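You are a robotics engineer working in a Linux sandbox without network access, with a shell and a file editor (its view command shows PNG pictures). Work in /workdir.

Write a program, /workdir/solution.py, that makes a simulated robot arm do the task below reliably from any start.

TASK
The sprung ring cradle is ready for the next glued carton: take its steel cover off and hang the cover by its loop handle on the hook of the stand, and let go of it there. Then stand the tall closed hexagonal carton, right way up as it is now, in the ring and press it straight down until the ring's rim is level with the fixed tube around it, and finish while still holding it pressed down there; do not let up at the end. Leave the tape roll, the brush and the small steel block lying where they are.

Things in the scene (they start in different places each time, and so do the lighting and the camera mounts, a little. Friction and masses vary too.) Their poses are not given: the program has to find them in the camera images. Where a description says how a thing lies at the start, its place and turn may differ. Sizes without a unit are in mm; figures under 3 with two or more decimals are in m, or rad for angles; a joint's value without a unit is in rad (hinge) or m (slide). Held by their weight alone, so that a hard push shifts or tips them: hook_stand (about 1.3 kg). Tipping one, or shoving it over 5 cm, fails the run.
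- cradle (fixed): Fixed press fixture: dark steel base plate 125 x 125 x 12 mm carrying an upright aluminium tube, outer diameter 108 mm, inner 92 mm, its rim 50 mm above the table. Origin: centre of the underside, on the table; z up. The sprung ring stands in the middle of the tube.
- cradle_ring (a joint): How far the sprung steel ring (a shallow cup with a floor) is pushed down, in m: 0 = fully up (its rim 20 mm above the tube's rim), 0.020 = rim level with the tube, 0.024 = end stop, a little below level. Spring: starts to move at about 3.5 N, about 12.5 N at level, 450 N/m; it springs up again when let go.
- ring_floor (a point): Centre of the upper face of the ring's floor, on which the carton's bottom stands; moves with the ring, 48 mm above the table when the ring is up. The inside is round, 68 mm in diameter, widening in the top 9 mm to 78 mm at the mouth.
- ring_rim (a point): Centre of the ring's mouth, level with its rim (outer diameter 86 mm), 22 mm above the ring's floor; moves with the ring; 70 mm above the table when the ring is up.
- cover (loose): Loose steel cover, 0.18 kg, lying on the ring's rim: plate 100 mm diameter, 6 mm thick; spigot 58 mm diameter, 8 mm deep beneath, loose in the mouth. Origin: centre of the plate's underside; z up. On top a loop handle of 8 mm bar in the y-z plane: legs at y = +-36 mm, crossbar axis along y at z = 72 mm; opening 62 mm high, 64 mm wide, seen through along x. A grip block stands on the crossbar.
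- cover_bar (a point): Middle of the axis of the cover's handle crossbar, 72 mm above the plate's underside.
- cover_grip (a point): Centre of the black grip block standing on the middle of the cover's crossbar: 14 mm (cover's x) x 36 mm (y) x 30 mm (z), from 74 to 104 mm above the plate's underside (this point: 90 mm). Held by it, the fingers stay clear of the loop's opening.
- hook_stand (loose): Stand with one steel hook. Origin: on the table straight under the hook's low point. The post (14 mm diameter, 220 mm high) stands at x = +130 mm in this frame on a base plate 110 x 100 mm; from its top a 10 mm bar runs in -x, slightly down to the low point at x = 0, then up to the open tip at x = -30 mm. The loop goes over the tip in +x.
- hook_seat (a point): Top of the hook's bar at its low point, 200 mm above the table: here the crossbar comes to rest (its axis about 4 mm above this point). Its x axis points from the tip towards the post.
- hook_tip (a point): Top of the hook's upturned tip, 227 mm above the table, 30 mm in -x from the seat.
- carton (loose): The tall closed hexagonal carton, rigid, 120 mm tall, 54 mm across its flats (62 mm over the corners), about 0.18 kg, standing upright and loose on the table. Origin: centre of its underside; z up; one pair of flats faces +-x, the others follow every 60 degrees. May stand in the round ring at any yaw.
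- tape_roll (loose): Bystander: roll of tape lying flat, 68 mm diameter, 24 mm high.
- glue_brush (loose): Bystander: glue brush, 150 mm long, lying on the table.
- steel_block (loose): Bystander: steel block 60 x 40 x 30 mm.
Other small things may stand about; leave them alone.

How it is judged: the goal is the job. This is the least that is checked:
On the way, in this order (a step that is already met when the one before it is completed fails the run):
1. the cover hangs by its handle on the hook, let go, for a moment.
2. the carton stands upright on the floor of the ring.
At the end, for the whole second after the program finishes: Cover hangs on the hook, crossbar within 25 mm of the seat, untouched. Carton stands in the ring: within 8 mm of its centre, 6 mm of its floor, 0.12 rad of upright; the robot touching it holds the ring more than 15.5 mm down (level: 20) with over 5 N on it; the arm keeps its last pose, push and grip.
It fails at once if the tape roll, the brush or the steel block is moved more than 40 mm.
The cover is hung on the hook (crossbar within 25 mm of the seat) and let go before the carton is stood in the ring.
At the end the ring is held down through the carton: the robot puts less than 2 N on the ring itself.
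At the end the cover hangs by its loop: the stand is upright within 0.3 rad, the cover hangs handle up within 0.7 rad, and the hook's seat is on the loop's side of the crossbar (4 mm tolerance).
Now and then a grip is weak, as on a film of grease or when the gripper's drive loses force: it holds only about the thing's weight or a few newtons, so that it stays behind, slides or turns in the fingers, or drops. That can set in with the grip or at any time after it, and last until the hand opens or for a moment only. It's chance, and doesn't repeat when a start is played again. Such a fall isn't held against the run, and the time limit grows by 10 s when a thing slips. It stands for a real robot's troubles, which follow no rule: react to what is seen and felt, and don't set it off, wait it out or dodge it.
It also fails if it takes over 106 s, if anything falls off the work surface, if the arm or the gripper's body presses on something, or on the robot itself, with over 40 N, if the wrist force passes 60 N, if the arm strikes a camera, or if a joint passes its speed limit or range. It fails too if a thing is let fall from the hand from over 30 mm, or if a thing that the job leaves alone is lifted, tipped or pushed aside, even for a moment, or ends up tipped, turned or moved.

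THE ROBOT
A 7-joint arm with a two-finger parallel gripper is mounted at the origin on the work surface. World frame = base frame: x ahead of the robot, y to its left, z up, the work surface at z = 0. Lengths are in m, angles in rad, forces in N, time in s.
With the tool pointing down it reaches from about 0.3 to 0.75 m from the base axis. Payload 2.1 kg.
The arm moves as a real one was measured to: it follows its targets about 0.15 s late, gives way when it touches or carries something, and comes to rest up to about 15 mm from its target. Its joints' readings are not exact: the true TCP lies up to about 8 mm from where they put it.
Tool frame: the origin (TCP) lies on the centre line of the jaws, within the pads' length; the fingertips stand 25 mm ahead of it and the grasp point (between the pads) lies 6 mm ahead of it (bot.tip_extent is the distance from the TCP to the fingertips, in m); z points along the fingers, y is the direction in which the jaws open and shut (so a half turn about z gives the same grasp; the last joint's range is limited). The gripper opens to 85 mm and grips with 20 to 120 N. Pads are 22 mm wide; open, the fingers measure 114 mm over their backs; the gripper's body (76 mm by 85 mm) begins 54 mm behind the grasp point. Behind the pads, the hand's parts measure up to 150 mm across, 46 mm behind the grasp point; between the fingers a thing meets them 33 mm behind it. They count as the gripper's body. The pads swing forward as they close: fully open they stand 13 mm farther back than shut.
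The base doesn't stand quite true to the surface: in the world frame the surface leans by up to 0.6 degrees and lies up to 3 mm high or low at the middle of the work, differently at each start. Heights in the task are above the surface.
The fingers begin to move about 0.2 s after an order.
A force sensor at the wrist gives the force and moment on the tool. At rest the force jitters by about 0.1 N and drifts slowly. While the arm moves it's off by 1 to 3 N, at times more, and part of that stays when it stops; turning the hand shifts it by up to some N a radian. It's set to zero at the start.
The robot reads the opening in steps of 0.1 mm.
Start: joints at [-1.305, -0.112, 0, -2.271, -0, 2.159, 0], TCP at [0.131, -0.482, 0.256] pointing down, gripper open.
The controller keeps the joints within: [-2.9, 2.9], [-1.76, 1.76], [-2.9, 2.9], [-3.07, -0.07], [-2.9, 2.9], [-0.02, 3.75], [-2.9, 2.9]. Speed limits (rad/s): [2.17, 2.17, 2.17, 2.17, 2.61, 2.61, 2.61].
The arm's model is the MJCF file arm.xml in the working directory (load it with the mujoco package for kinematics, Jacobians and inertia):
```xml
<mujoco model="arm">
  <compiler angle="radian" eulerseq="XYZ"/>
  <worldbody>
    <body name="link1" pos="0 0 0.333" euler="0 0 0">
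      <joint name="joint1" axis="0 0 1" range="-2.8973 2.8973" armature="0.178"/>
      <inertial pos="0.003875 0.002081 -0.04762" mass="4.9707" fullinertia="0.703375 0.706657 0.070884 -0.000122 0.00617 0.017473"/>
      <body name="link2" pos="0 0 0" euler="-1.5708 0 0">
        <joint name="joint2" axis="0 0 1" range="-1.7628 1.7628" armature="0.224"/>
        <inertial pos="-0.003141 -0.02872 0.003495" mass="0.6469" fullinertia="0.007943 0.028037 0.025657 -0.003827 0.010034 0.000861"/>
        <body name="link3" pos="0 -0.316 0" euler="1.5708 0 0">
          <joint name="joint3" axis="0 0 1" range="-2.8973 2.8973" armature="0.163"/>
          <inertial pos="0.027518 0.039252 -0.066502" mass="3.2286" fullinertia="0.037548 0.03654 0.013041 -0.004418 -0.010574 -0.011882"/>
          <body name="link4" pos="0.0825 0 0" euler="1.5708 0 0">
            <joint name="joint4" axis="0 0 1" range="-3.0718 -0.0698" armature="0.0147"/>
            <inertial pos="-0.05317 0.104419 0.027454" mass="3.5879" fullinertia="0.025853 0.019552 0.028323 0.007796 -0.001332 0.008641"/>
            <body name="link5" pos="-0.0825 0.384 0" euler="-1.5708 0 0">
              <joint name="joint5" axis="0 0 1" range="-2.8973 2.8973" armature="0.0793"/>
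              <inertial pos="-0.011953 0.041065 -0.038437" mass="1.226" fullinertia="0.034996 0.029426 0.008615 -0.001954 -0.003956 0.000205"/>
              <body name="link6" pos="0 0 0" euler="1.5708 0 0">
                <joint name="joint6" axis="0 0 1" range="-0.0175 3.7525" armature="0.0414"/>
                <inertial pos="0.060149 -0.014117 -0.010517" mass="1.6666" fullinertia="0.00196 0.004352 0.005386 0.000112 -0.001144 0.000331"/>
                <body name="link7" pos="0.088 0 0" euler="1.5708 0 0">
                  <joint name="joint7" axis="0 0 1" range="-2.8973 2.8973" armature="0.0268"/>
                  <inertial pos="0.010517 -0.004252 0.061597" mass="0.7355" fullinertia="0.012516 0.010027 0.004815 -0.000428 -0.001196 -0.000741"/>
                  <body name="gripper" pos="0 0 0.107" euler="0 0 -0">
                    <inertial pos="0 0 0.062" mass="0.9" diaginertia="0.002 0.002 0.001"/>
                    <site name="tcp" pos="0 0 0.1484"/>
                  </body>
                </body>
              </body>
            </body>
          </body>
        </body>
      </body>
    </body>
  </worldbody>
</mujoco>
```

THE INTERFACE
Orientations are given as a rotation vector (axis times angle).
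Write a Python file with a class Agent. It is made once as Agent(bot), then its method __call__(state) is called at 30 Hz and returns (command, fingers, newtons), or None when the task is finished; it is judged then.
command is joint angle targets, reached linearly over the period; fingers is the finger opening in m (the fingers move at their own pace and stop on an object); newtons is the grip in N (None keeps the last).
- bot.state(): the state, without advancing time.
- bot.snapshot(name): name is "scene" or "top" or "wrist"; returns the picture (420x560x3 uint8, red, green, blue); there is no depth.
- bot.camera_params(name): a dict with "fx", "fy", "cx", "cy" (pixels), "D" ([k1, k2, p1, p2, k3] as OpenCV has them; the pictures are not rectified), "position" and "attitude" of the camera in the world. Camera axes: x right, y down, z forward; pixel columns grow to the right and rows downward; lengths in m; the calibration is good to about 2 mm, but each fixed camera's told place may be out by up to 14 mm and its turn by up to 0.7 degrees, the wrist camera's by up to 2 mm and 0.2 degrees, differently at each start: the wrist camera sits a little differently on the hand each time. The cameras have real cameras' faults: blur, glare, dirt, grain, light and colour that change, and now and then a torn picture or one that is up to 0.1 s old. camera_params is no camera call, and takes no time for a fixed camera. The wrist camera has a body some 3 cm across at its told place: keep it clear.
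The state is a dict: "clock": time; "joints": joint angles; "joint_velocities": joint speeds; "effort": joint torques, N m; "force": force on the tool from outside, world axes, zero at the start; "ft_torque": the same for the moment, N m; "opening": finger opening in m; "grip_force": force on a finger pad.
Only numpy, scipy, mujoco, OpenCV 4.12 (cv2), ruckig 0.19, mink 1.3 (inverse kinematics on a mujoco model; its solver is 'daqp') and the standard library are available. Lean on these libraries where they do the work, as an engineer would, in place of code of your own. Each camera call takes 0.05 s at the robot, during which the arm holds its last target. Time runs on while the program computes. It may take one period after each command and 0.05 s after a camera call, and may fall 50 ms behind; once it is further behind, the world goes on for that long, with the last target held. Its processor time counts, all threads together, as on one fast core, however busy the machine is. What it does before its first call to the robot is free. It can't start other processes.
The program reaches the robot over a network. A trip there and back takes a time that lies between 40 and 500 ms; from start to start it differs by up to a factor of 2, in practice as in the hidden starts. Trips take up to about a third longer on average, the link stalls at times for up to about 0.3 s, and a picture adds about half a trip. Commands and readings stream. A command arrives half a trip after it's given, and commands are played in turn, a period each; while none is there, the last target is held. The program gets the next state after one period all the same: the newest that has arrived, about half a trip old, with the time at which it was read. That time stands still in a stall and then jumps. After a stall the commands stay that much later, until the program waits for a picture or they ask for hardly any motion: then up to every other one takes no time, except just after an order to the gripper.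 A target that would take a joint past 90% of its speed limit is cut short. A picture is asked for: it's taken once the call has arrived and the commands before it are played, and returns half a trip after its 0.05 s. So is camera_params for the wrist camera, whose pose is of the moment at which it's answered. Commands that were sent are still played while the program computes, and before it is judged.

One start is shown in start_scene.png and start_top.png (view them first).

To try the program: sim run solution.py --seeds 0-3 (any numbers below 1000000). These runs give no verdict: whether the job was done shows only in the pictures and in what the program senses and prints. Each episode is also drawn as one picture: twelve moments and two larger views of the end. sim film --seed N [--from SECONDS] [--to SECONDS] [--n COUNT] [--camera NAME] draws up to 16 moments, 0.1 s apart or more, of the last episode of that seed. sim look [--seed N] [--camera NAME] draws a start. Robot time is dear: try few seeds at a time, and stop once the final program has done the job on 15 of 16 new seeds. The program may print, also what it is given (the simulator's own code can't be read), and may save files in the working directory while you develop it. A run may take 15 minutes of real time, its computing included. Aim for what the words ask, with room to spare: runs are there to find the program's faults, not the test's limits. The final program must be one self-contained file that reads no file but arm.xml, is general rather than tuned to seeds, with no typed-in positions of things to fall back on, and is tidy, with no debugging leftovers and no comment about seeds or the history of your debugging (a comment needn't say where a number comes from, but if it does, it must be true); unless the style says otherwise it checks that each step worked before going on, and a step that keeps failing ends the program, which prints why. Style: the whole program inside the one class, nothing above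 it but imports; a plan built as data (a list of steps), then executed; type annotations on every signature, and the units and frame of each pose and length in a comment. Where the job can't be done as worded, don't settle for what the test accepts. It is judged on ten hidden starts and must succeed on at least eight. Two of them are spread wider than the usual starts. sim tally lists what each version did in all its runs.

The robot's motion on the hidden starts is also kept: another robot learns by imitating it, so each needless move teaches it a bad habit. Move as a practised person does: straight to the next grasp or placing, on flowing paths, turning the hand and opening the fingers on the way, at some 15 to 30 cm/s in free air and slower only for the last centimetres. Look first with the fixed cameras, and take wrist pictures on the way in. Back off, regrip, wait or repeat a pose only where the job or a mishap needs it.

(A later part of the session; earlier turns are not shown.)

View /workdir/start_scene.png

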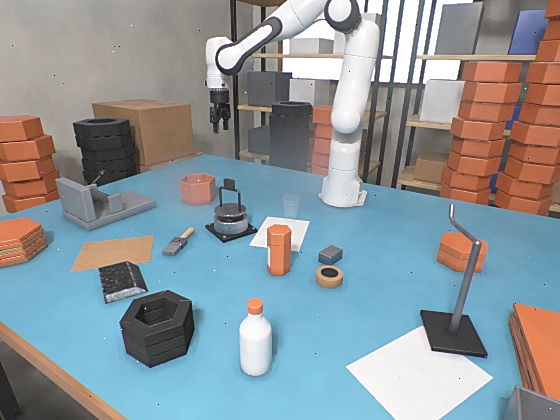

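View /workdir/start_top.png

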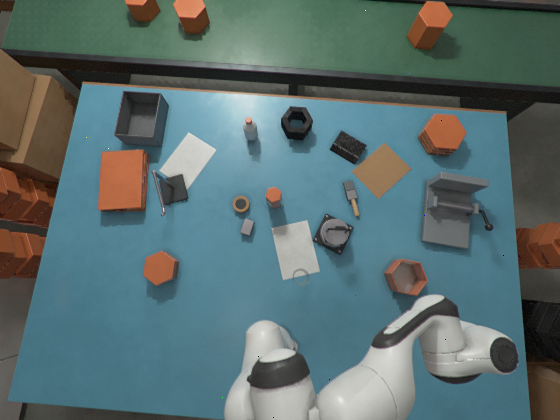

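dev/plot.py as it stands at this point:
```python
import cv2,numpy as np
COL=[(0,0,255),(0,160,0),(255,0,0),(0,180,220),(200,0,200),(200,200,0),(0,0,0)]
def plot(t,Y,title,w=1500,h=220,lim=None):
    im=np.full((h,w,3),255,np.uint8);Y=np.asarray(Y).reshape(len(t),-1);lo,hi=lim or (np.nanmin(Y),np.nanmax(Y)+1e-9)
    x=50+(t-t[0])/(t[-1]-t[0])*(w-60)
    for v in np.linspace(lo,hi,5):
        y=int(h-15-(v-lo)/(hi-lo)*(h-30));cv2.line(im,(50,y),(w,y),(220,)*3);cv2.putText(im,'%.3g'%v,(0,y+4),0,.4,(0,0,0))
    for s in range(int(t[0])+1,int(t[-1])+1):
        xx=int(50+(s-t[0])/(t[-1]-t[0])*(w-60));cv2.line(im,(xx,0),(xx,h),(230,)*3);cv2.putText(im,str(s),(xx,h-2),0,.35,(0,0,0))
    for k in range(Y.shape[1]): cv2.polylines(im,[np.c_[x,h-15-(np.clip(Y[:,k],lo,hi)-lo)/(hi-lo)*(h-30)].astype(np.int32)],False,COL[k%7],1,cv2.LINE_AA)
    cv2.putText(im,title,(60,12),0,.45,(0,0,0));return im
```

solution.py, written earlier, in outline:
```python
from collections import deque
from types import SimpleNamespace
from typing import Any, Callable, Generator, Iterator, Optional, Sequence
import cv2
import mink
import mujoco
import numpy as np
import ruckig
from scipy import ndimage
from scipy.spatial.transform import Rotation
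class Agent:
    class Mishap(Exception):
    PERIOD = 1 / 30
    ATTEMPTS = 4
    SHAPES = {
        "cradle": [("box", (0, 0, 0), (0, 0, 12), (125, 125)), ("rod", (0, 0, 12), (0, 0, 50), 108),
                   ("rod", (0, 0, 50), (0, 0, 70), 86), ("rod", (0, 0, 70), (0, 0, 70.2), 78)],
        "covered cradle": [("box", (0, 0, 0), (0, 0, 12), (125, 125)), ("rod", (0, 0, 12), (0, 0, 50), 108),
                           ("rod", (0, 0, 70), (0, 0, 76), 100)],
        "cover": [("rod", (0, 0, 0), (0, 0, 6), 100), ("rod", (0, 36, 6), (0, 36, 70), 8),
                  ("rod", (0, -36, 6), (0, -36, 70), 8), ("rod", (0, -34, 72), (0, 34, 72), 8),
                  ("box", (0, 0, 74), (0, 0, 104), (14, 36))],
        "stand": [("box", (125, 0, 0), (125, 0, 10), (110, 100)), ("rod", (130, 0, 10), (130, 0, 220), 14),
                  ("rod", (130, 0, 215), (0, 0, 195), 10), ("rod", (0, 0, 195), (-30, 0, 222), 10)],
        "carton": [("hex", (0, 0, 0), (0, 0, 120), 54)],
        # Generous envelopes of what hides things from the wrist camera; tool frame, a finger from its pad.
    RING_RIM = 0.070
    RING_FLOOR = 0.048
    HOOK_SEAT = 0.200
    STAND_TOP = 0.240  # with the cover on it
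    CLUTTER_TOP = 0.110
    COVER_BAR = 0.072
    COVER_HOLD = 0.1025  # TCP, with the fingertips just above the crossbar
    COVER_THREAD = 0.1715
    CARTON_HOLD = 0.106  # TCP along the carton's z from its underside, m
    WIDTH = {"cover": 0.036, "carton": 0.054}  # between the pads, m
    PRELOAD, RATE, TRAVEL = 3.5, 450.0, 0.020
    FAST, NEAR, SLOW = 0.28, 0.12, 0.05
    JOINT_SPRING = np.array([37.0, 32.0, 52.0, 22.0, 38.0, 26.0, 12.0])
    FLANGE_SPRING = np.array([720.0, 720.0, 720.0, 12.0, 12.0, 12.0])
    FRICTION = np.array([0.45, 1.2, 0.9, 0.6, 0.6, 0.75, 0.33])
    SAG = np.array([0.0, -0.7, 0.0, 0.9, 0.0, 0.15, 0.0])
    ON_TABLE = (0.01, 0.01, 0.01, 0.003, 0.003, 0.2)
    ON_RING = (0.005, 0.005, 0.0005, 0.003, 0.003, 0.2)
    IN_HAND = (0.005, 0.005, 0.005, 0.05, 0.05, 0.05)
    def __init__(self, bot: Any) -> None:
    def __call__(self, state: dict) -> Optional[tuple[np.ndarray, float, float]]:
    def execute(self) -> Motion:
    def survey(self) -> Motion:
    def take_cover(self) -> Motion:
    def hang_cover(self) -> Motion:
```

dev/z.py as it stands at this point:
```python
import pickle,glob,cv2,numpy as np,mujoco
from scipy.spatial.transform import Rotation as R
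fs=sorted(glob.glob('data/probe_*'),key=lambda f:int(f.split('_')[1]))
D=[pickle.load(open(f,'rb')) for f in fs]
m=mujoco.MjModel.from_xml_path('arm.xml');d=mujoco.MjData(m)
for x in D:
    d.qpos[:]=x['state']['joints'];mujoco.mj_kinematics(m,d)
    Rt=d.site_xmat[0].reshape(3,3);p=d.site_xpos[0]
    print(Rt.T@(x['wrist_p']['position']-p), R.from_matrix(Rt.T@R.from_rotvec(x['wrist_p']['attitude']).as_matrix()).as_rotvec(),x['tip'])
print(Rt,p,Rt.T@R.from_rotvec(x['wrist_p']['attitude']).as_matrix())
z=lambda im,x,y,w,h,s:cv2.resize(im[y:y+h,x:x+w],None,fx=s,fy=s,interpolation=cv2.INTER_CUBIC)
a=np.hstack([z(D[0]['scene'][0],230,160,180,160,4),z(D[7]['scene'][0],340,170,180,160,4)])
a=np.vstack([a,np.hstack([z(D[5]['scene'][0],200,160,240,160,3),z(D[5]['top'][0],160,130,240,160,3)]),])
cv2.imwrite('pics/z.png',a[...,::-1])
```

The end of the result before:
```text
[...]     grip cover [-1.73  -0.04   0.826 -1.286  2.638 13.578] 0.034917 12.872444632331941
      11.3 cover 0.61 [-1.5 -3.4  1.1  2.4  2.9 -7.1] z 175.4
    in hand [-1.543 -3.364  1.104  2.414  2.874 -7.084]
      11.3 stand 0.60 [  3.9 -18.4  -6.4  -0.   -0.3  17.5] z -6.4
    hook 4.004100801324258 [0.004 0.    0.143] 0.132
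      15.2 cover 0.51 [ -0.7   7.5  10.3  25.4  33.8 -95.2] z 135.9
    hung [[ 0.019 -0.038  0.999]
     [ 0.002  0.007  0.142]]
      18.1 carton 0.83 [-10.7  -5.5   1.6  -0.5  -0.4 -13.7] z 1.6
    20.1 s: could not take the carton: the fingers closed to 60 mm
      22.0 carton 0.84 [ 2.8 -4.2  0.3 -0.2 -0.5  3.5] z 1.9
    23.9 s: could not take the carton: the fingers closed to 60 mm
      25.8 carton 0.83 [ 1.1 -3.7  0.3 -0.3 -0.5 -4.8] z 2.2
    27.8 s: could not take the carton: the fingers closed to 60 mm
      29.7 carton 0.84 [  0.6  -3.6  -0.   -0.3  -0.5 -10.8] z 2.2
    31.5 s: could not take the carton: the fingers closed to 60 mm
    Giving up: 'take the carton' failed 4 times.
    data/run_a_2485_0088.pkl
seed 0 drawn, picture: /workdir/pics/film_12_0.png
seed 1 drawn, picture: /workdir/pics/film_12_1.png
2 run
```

```bash
cd /workdir; cat > dev/show.py <<'E'
import sys;sys.path.insert(0,'.')
import pickle,glob,cv2,numpy as np
from solution import Agent
A=Agent(None)
def overlay(P,fits,s=2,crop=(0,60,560,360)):
    pic,params,cam,blinds,clock,hand,held,inh=P
    v=A.make_view(pic,params,cam,blinds)
    big=cv2.resize(np.clip(v.image*(130/np.median(pic)),0,255).astype(np.uint8) if params['D'][0] else np.clip(pic*(130/np.median(pic)),0,255).astype(np.uint8),None,fx=s,fy=s,interpolation=cv2.INTER_CUBIC)
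    for k,(name,p,sc) in enumerate(fits):
        v.blinds=list(blinds)+([(held,hand@inh)] if held not in (None,name) else [])
        for u in A.project(v,A.outline(name,p,v)[0]): cv2.circle(big,tuple(np.round((u+.5)*s-.5).astype(int).tolist()),1,[(0,255,0),(255,0,0),(255,255,0)][k%3],-1)
    x,y,X,Y=crop;big=big[y*s:Y*s,x*s:X*s].copy()
    cv2.putText(big,'%.1f '%clock+' '.join('%s %.2f'%(f[0],f[2]) for f in fits),(5,15),0,.5,(255,255,255));return big
if __name__=='__main__':
    ims=[]
    for a in sys.argv[1:]:
        f,idx=a.split(':');L,P,F=pickle.load(open(glob.glob('data/run_'+f+'*')[0],'rb'))
        for i in map(int,idx.split(',')): ims.append(overlay(P[i],[x[1:4] for x in F if x[0]==i],2,(50,90,510,370) if i>1 and not P[i][1]['D'][0] else (50,120,510,400)))
    ims+=[ims[0]*0]*(len(ims)%2)
    cv2.imwrite('pics/z.png',np.vstack([np.hstack(ims[i:i+2]) for i in range(0,len(ims),2)])[...,::-1])
E
python dev/show.py a_2655:2,3,4 a_2485:2,3,4
```

View /workdir/pics/z.png

View /workdir/pics/film_12_1.png

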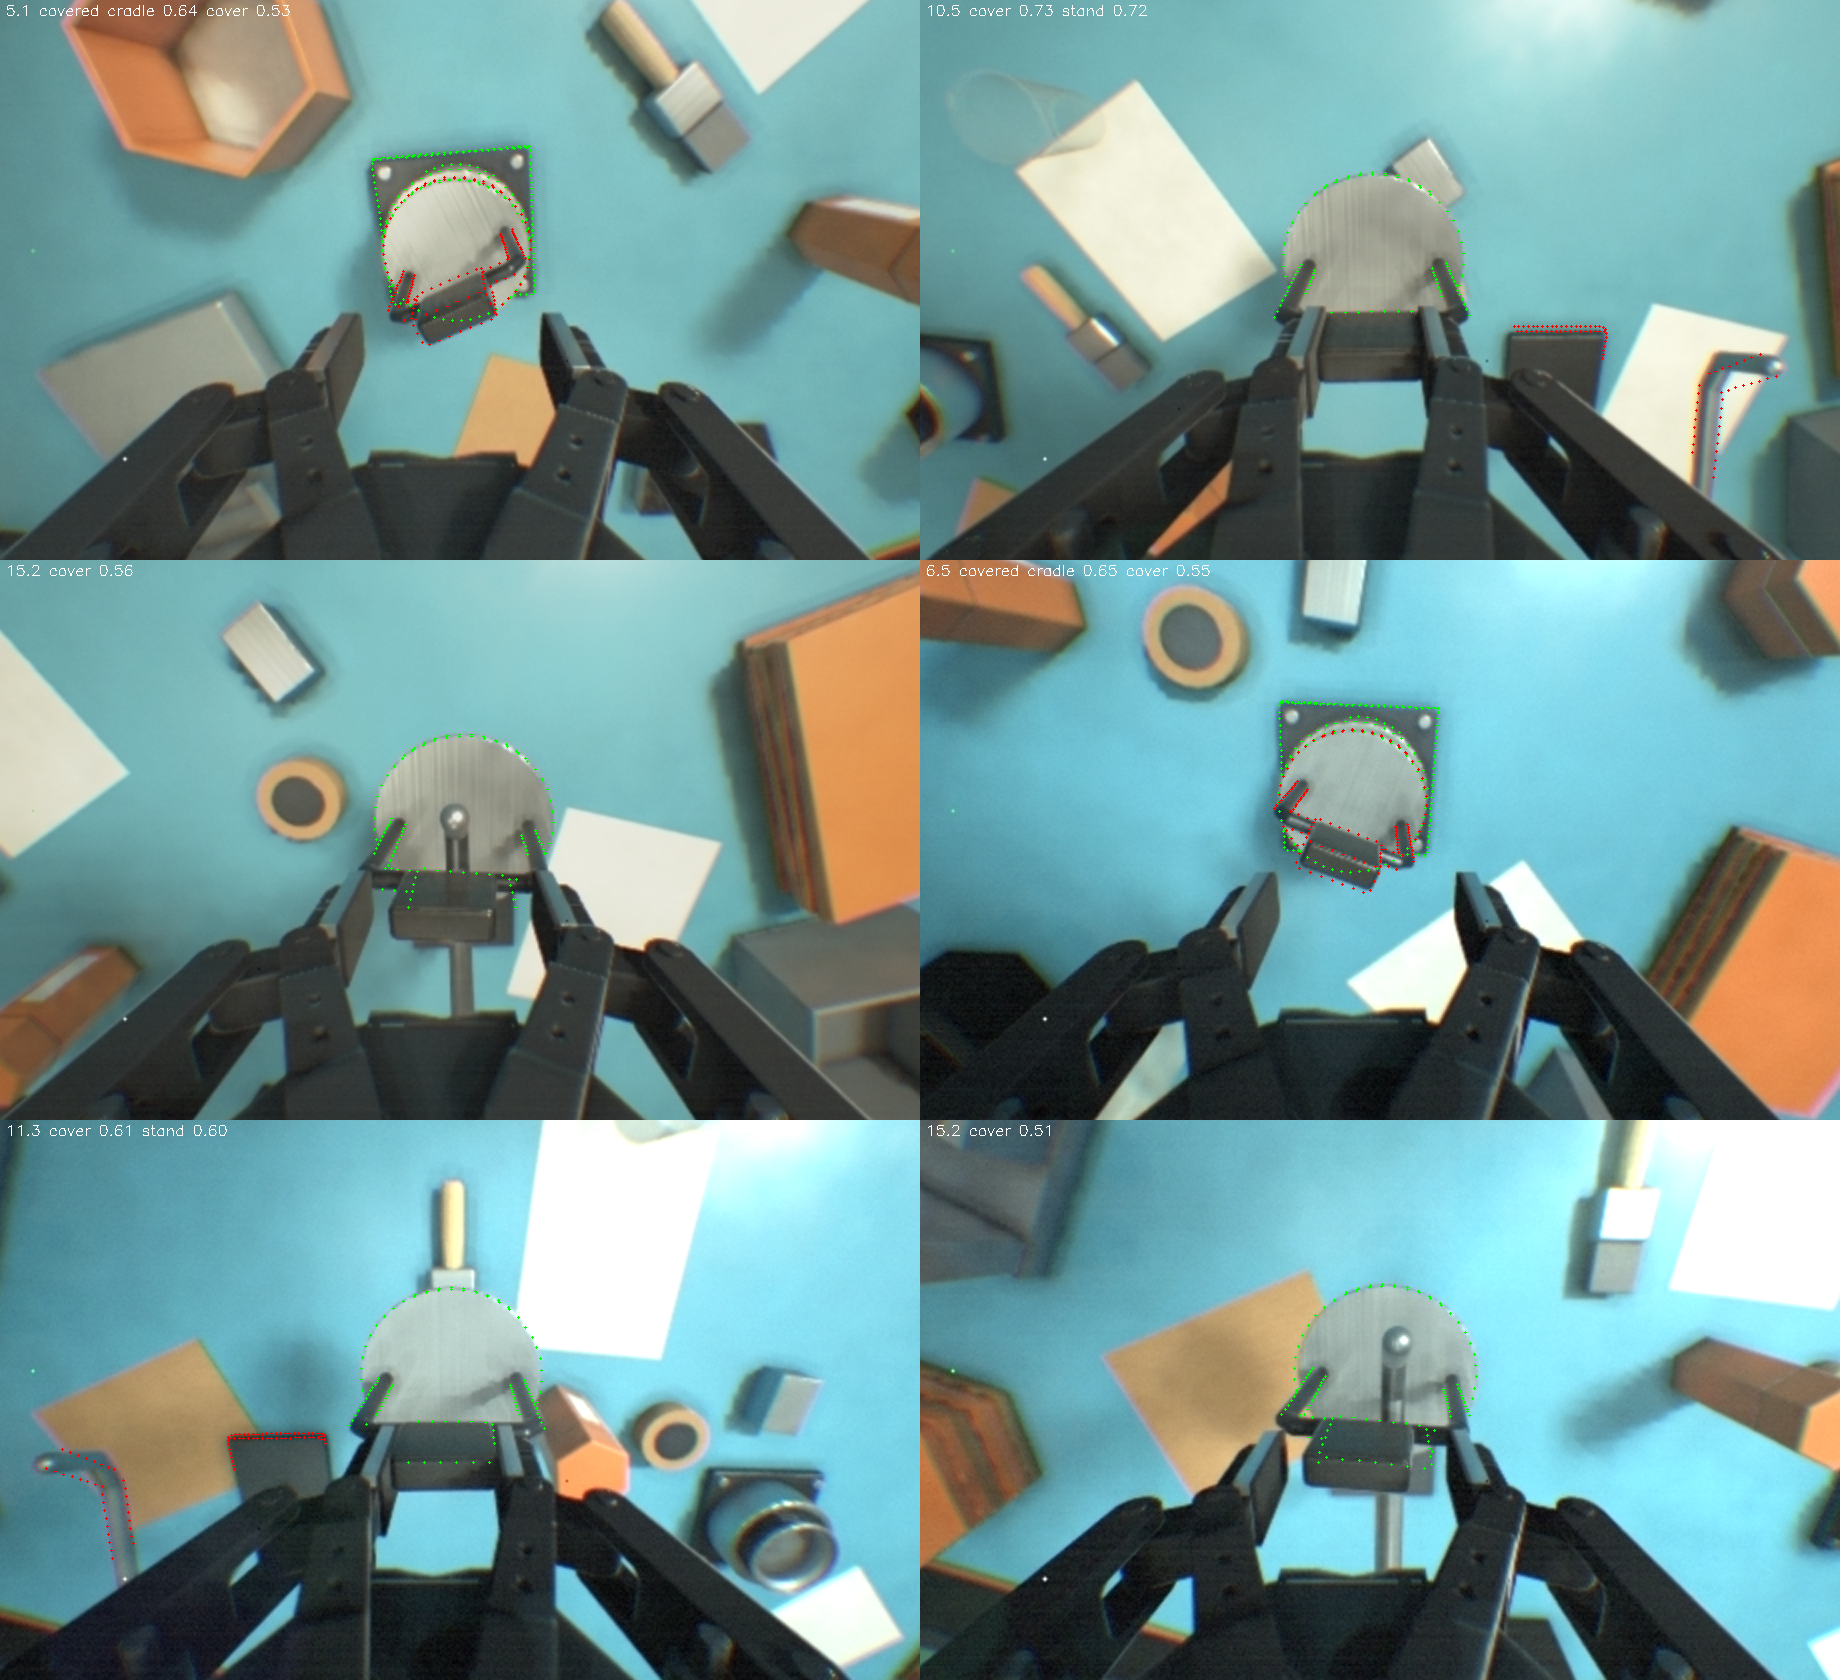

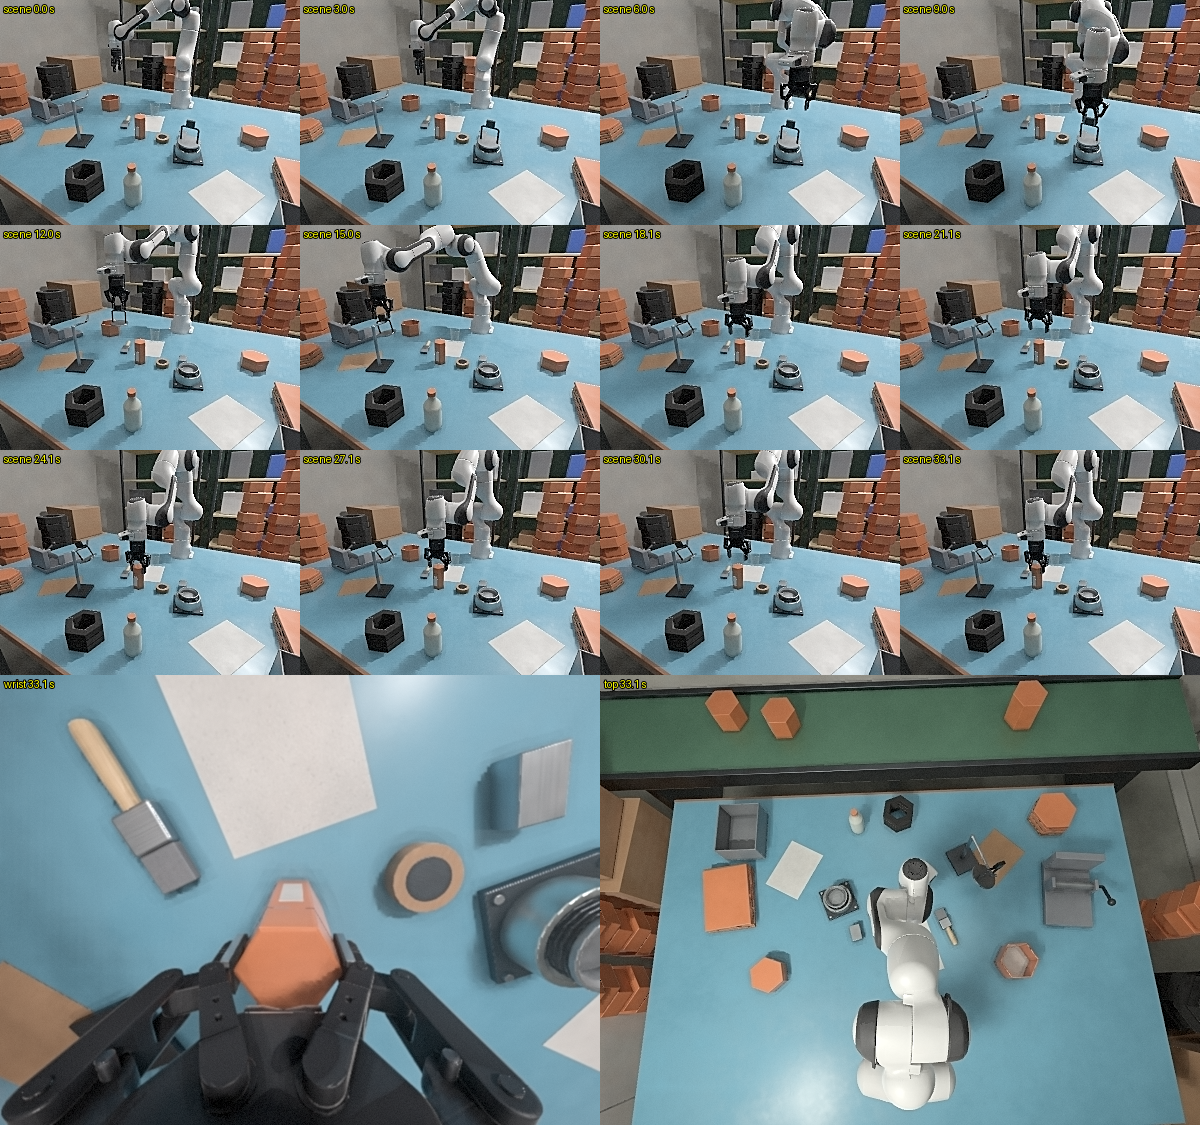

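```bash
cd /workdir; cat > dev/pl.py <<'E'
import sys;sys.path.insert(0,'dev');sys.path.insert(0,'.')
import pickle,glob
from plot import *
from solution import Agent as A
ims=[]
for a in sys.argv[1:]:
    f,*r=a.split(':');L,P,F=pickle.load(open(glob.glob('data/run_'+f+'*')[0],'rb'))
    t=np.array([l['s']['clock'] for l in L]);E=np.array([A.offset(L[max(0,i-round(l['lag']))]['goal'],l['hand']) for i,l in enumerate(L)])*1e3
    k=(t>float(r[0]))&(t<float(r[1])) if r else t>0;g=lambda f:np.array([f(l) for l in L])[k];t=t[k];h=150
    ims+=[plot(t,g(lambda l:[l['hand'][2,3],l['goal'][2,3]]),f+' z',h=h),plot(t,E[k,:3],'pos err',lim=(-8,8),h=h),plot(t,E[k,3:],'rot err',lim=(-30,30),h=h),plot(t,g(lambda l:l['s']['force']),'force',h=200),plot(t,g(lambda l:[l['s']['opening']*1e3,l['s']['grip_force'],l['lag']]),'open/grip/lag',h=h)]
cv2.imwrite('pics/p.png',np.vstack(ims))
E
python dev/pl.py a_2655:2:21 a_2485:2:21; sim film --seed 1 --from 13.6 --to 17 --n 12 --camera wrist
```

View /workdir/pics/p.png

```text
picture: /workdir/pics/part_0_1.png
```

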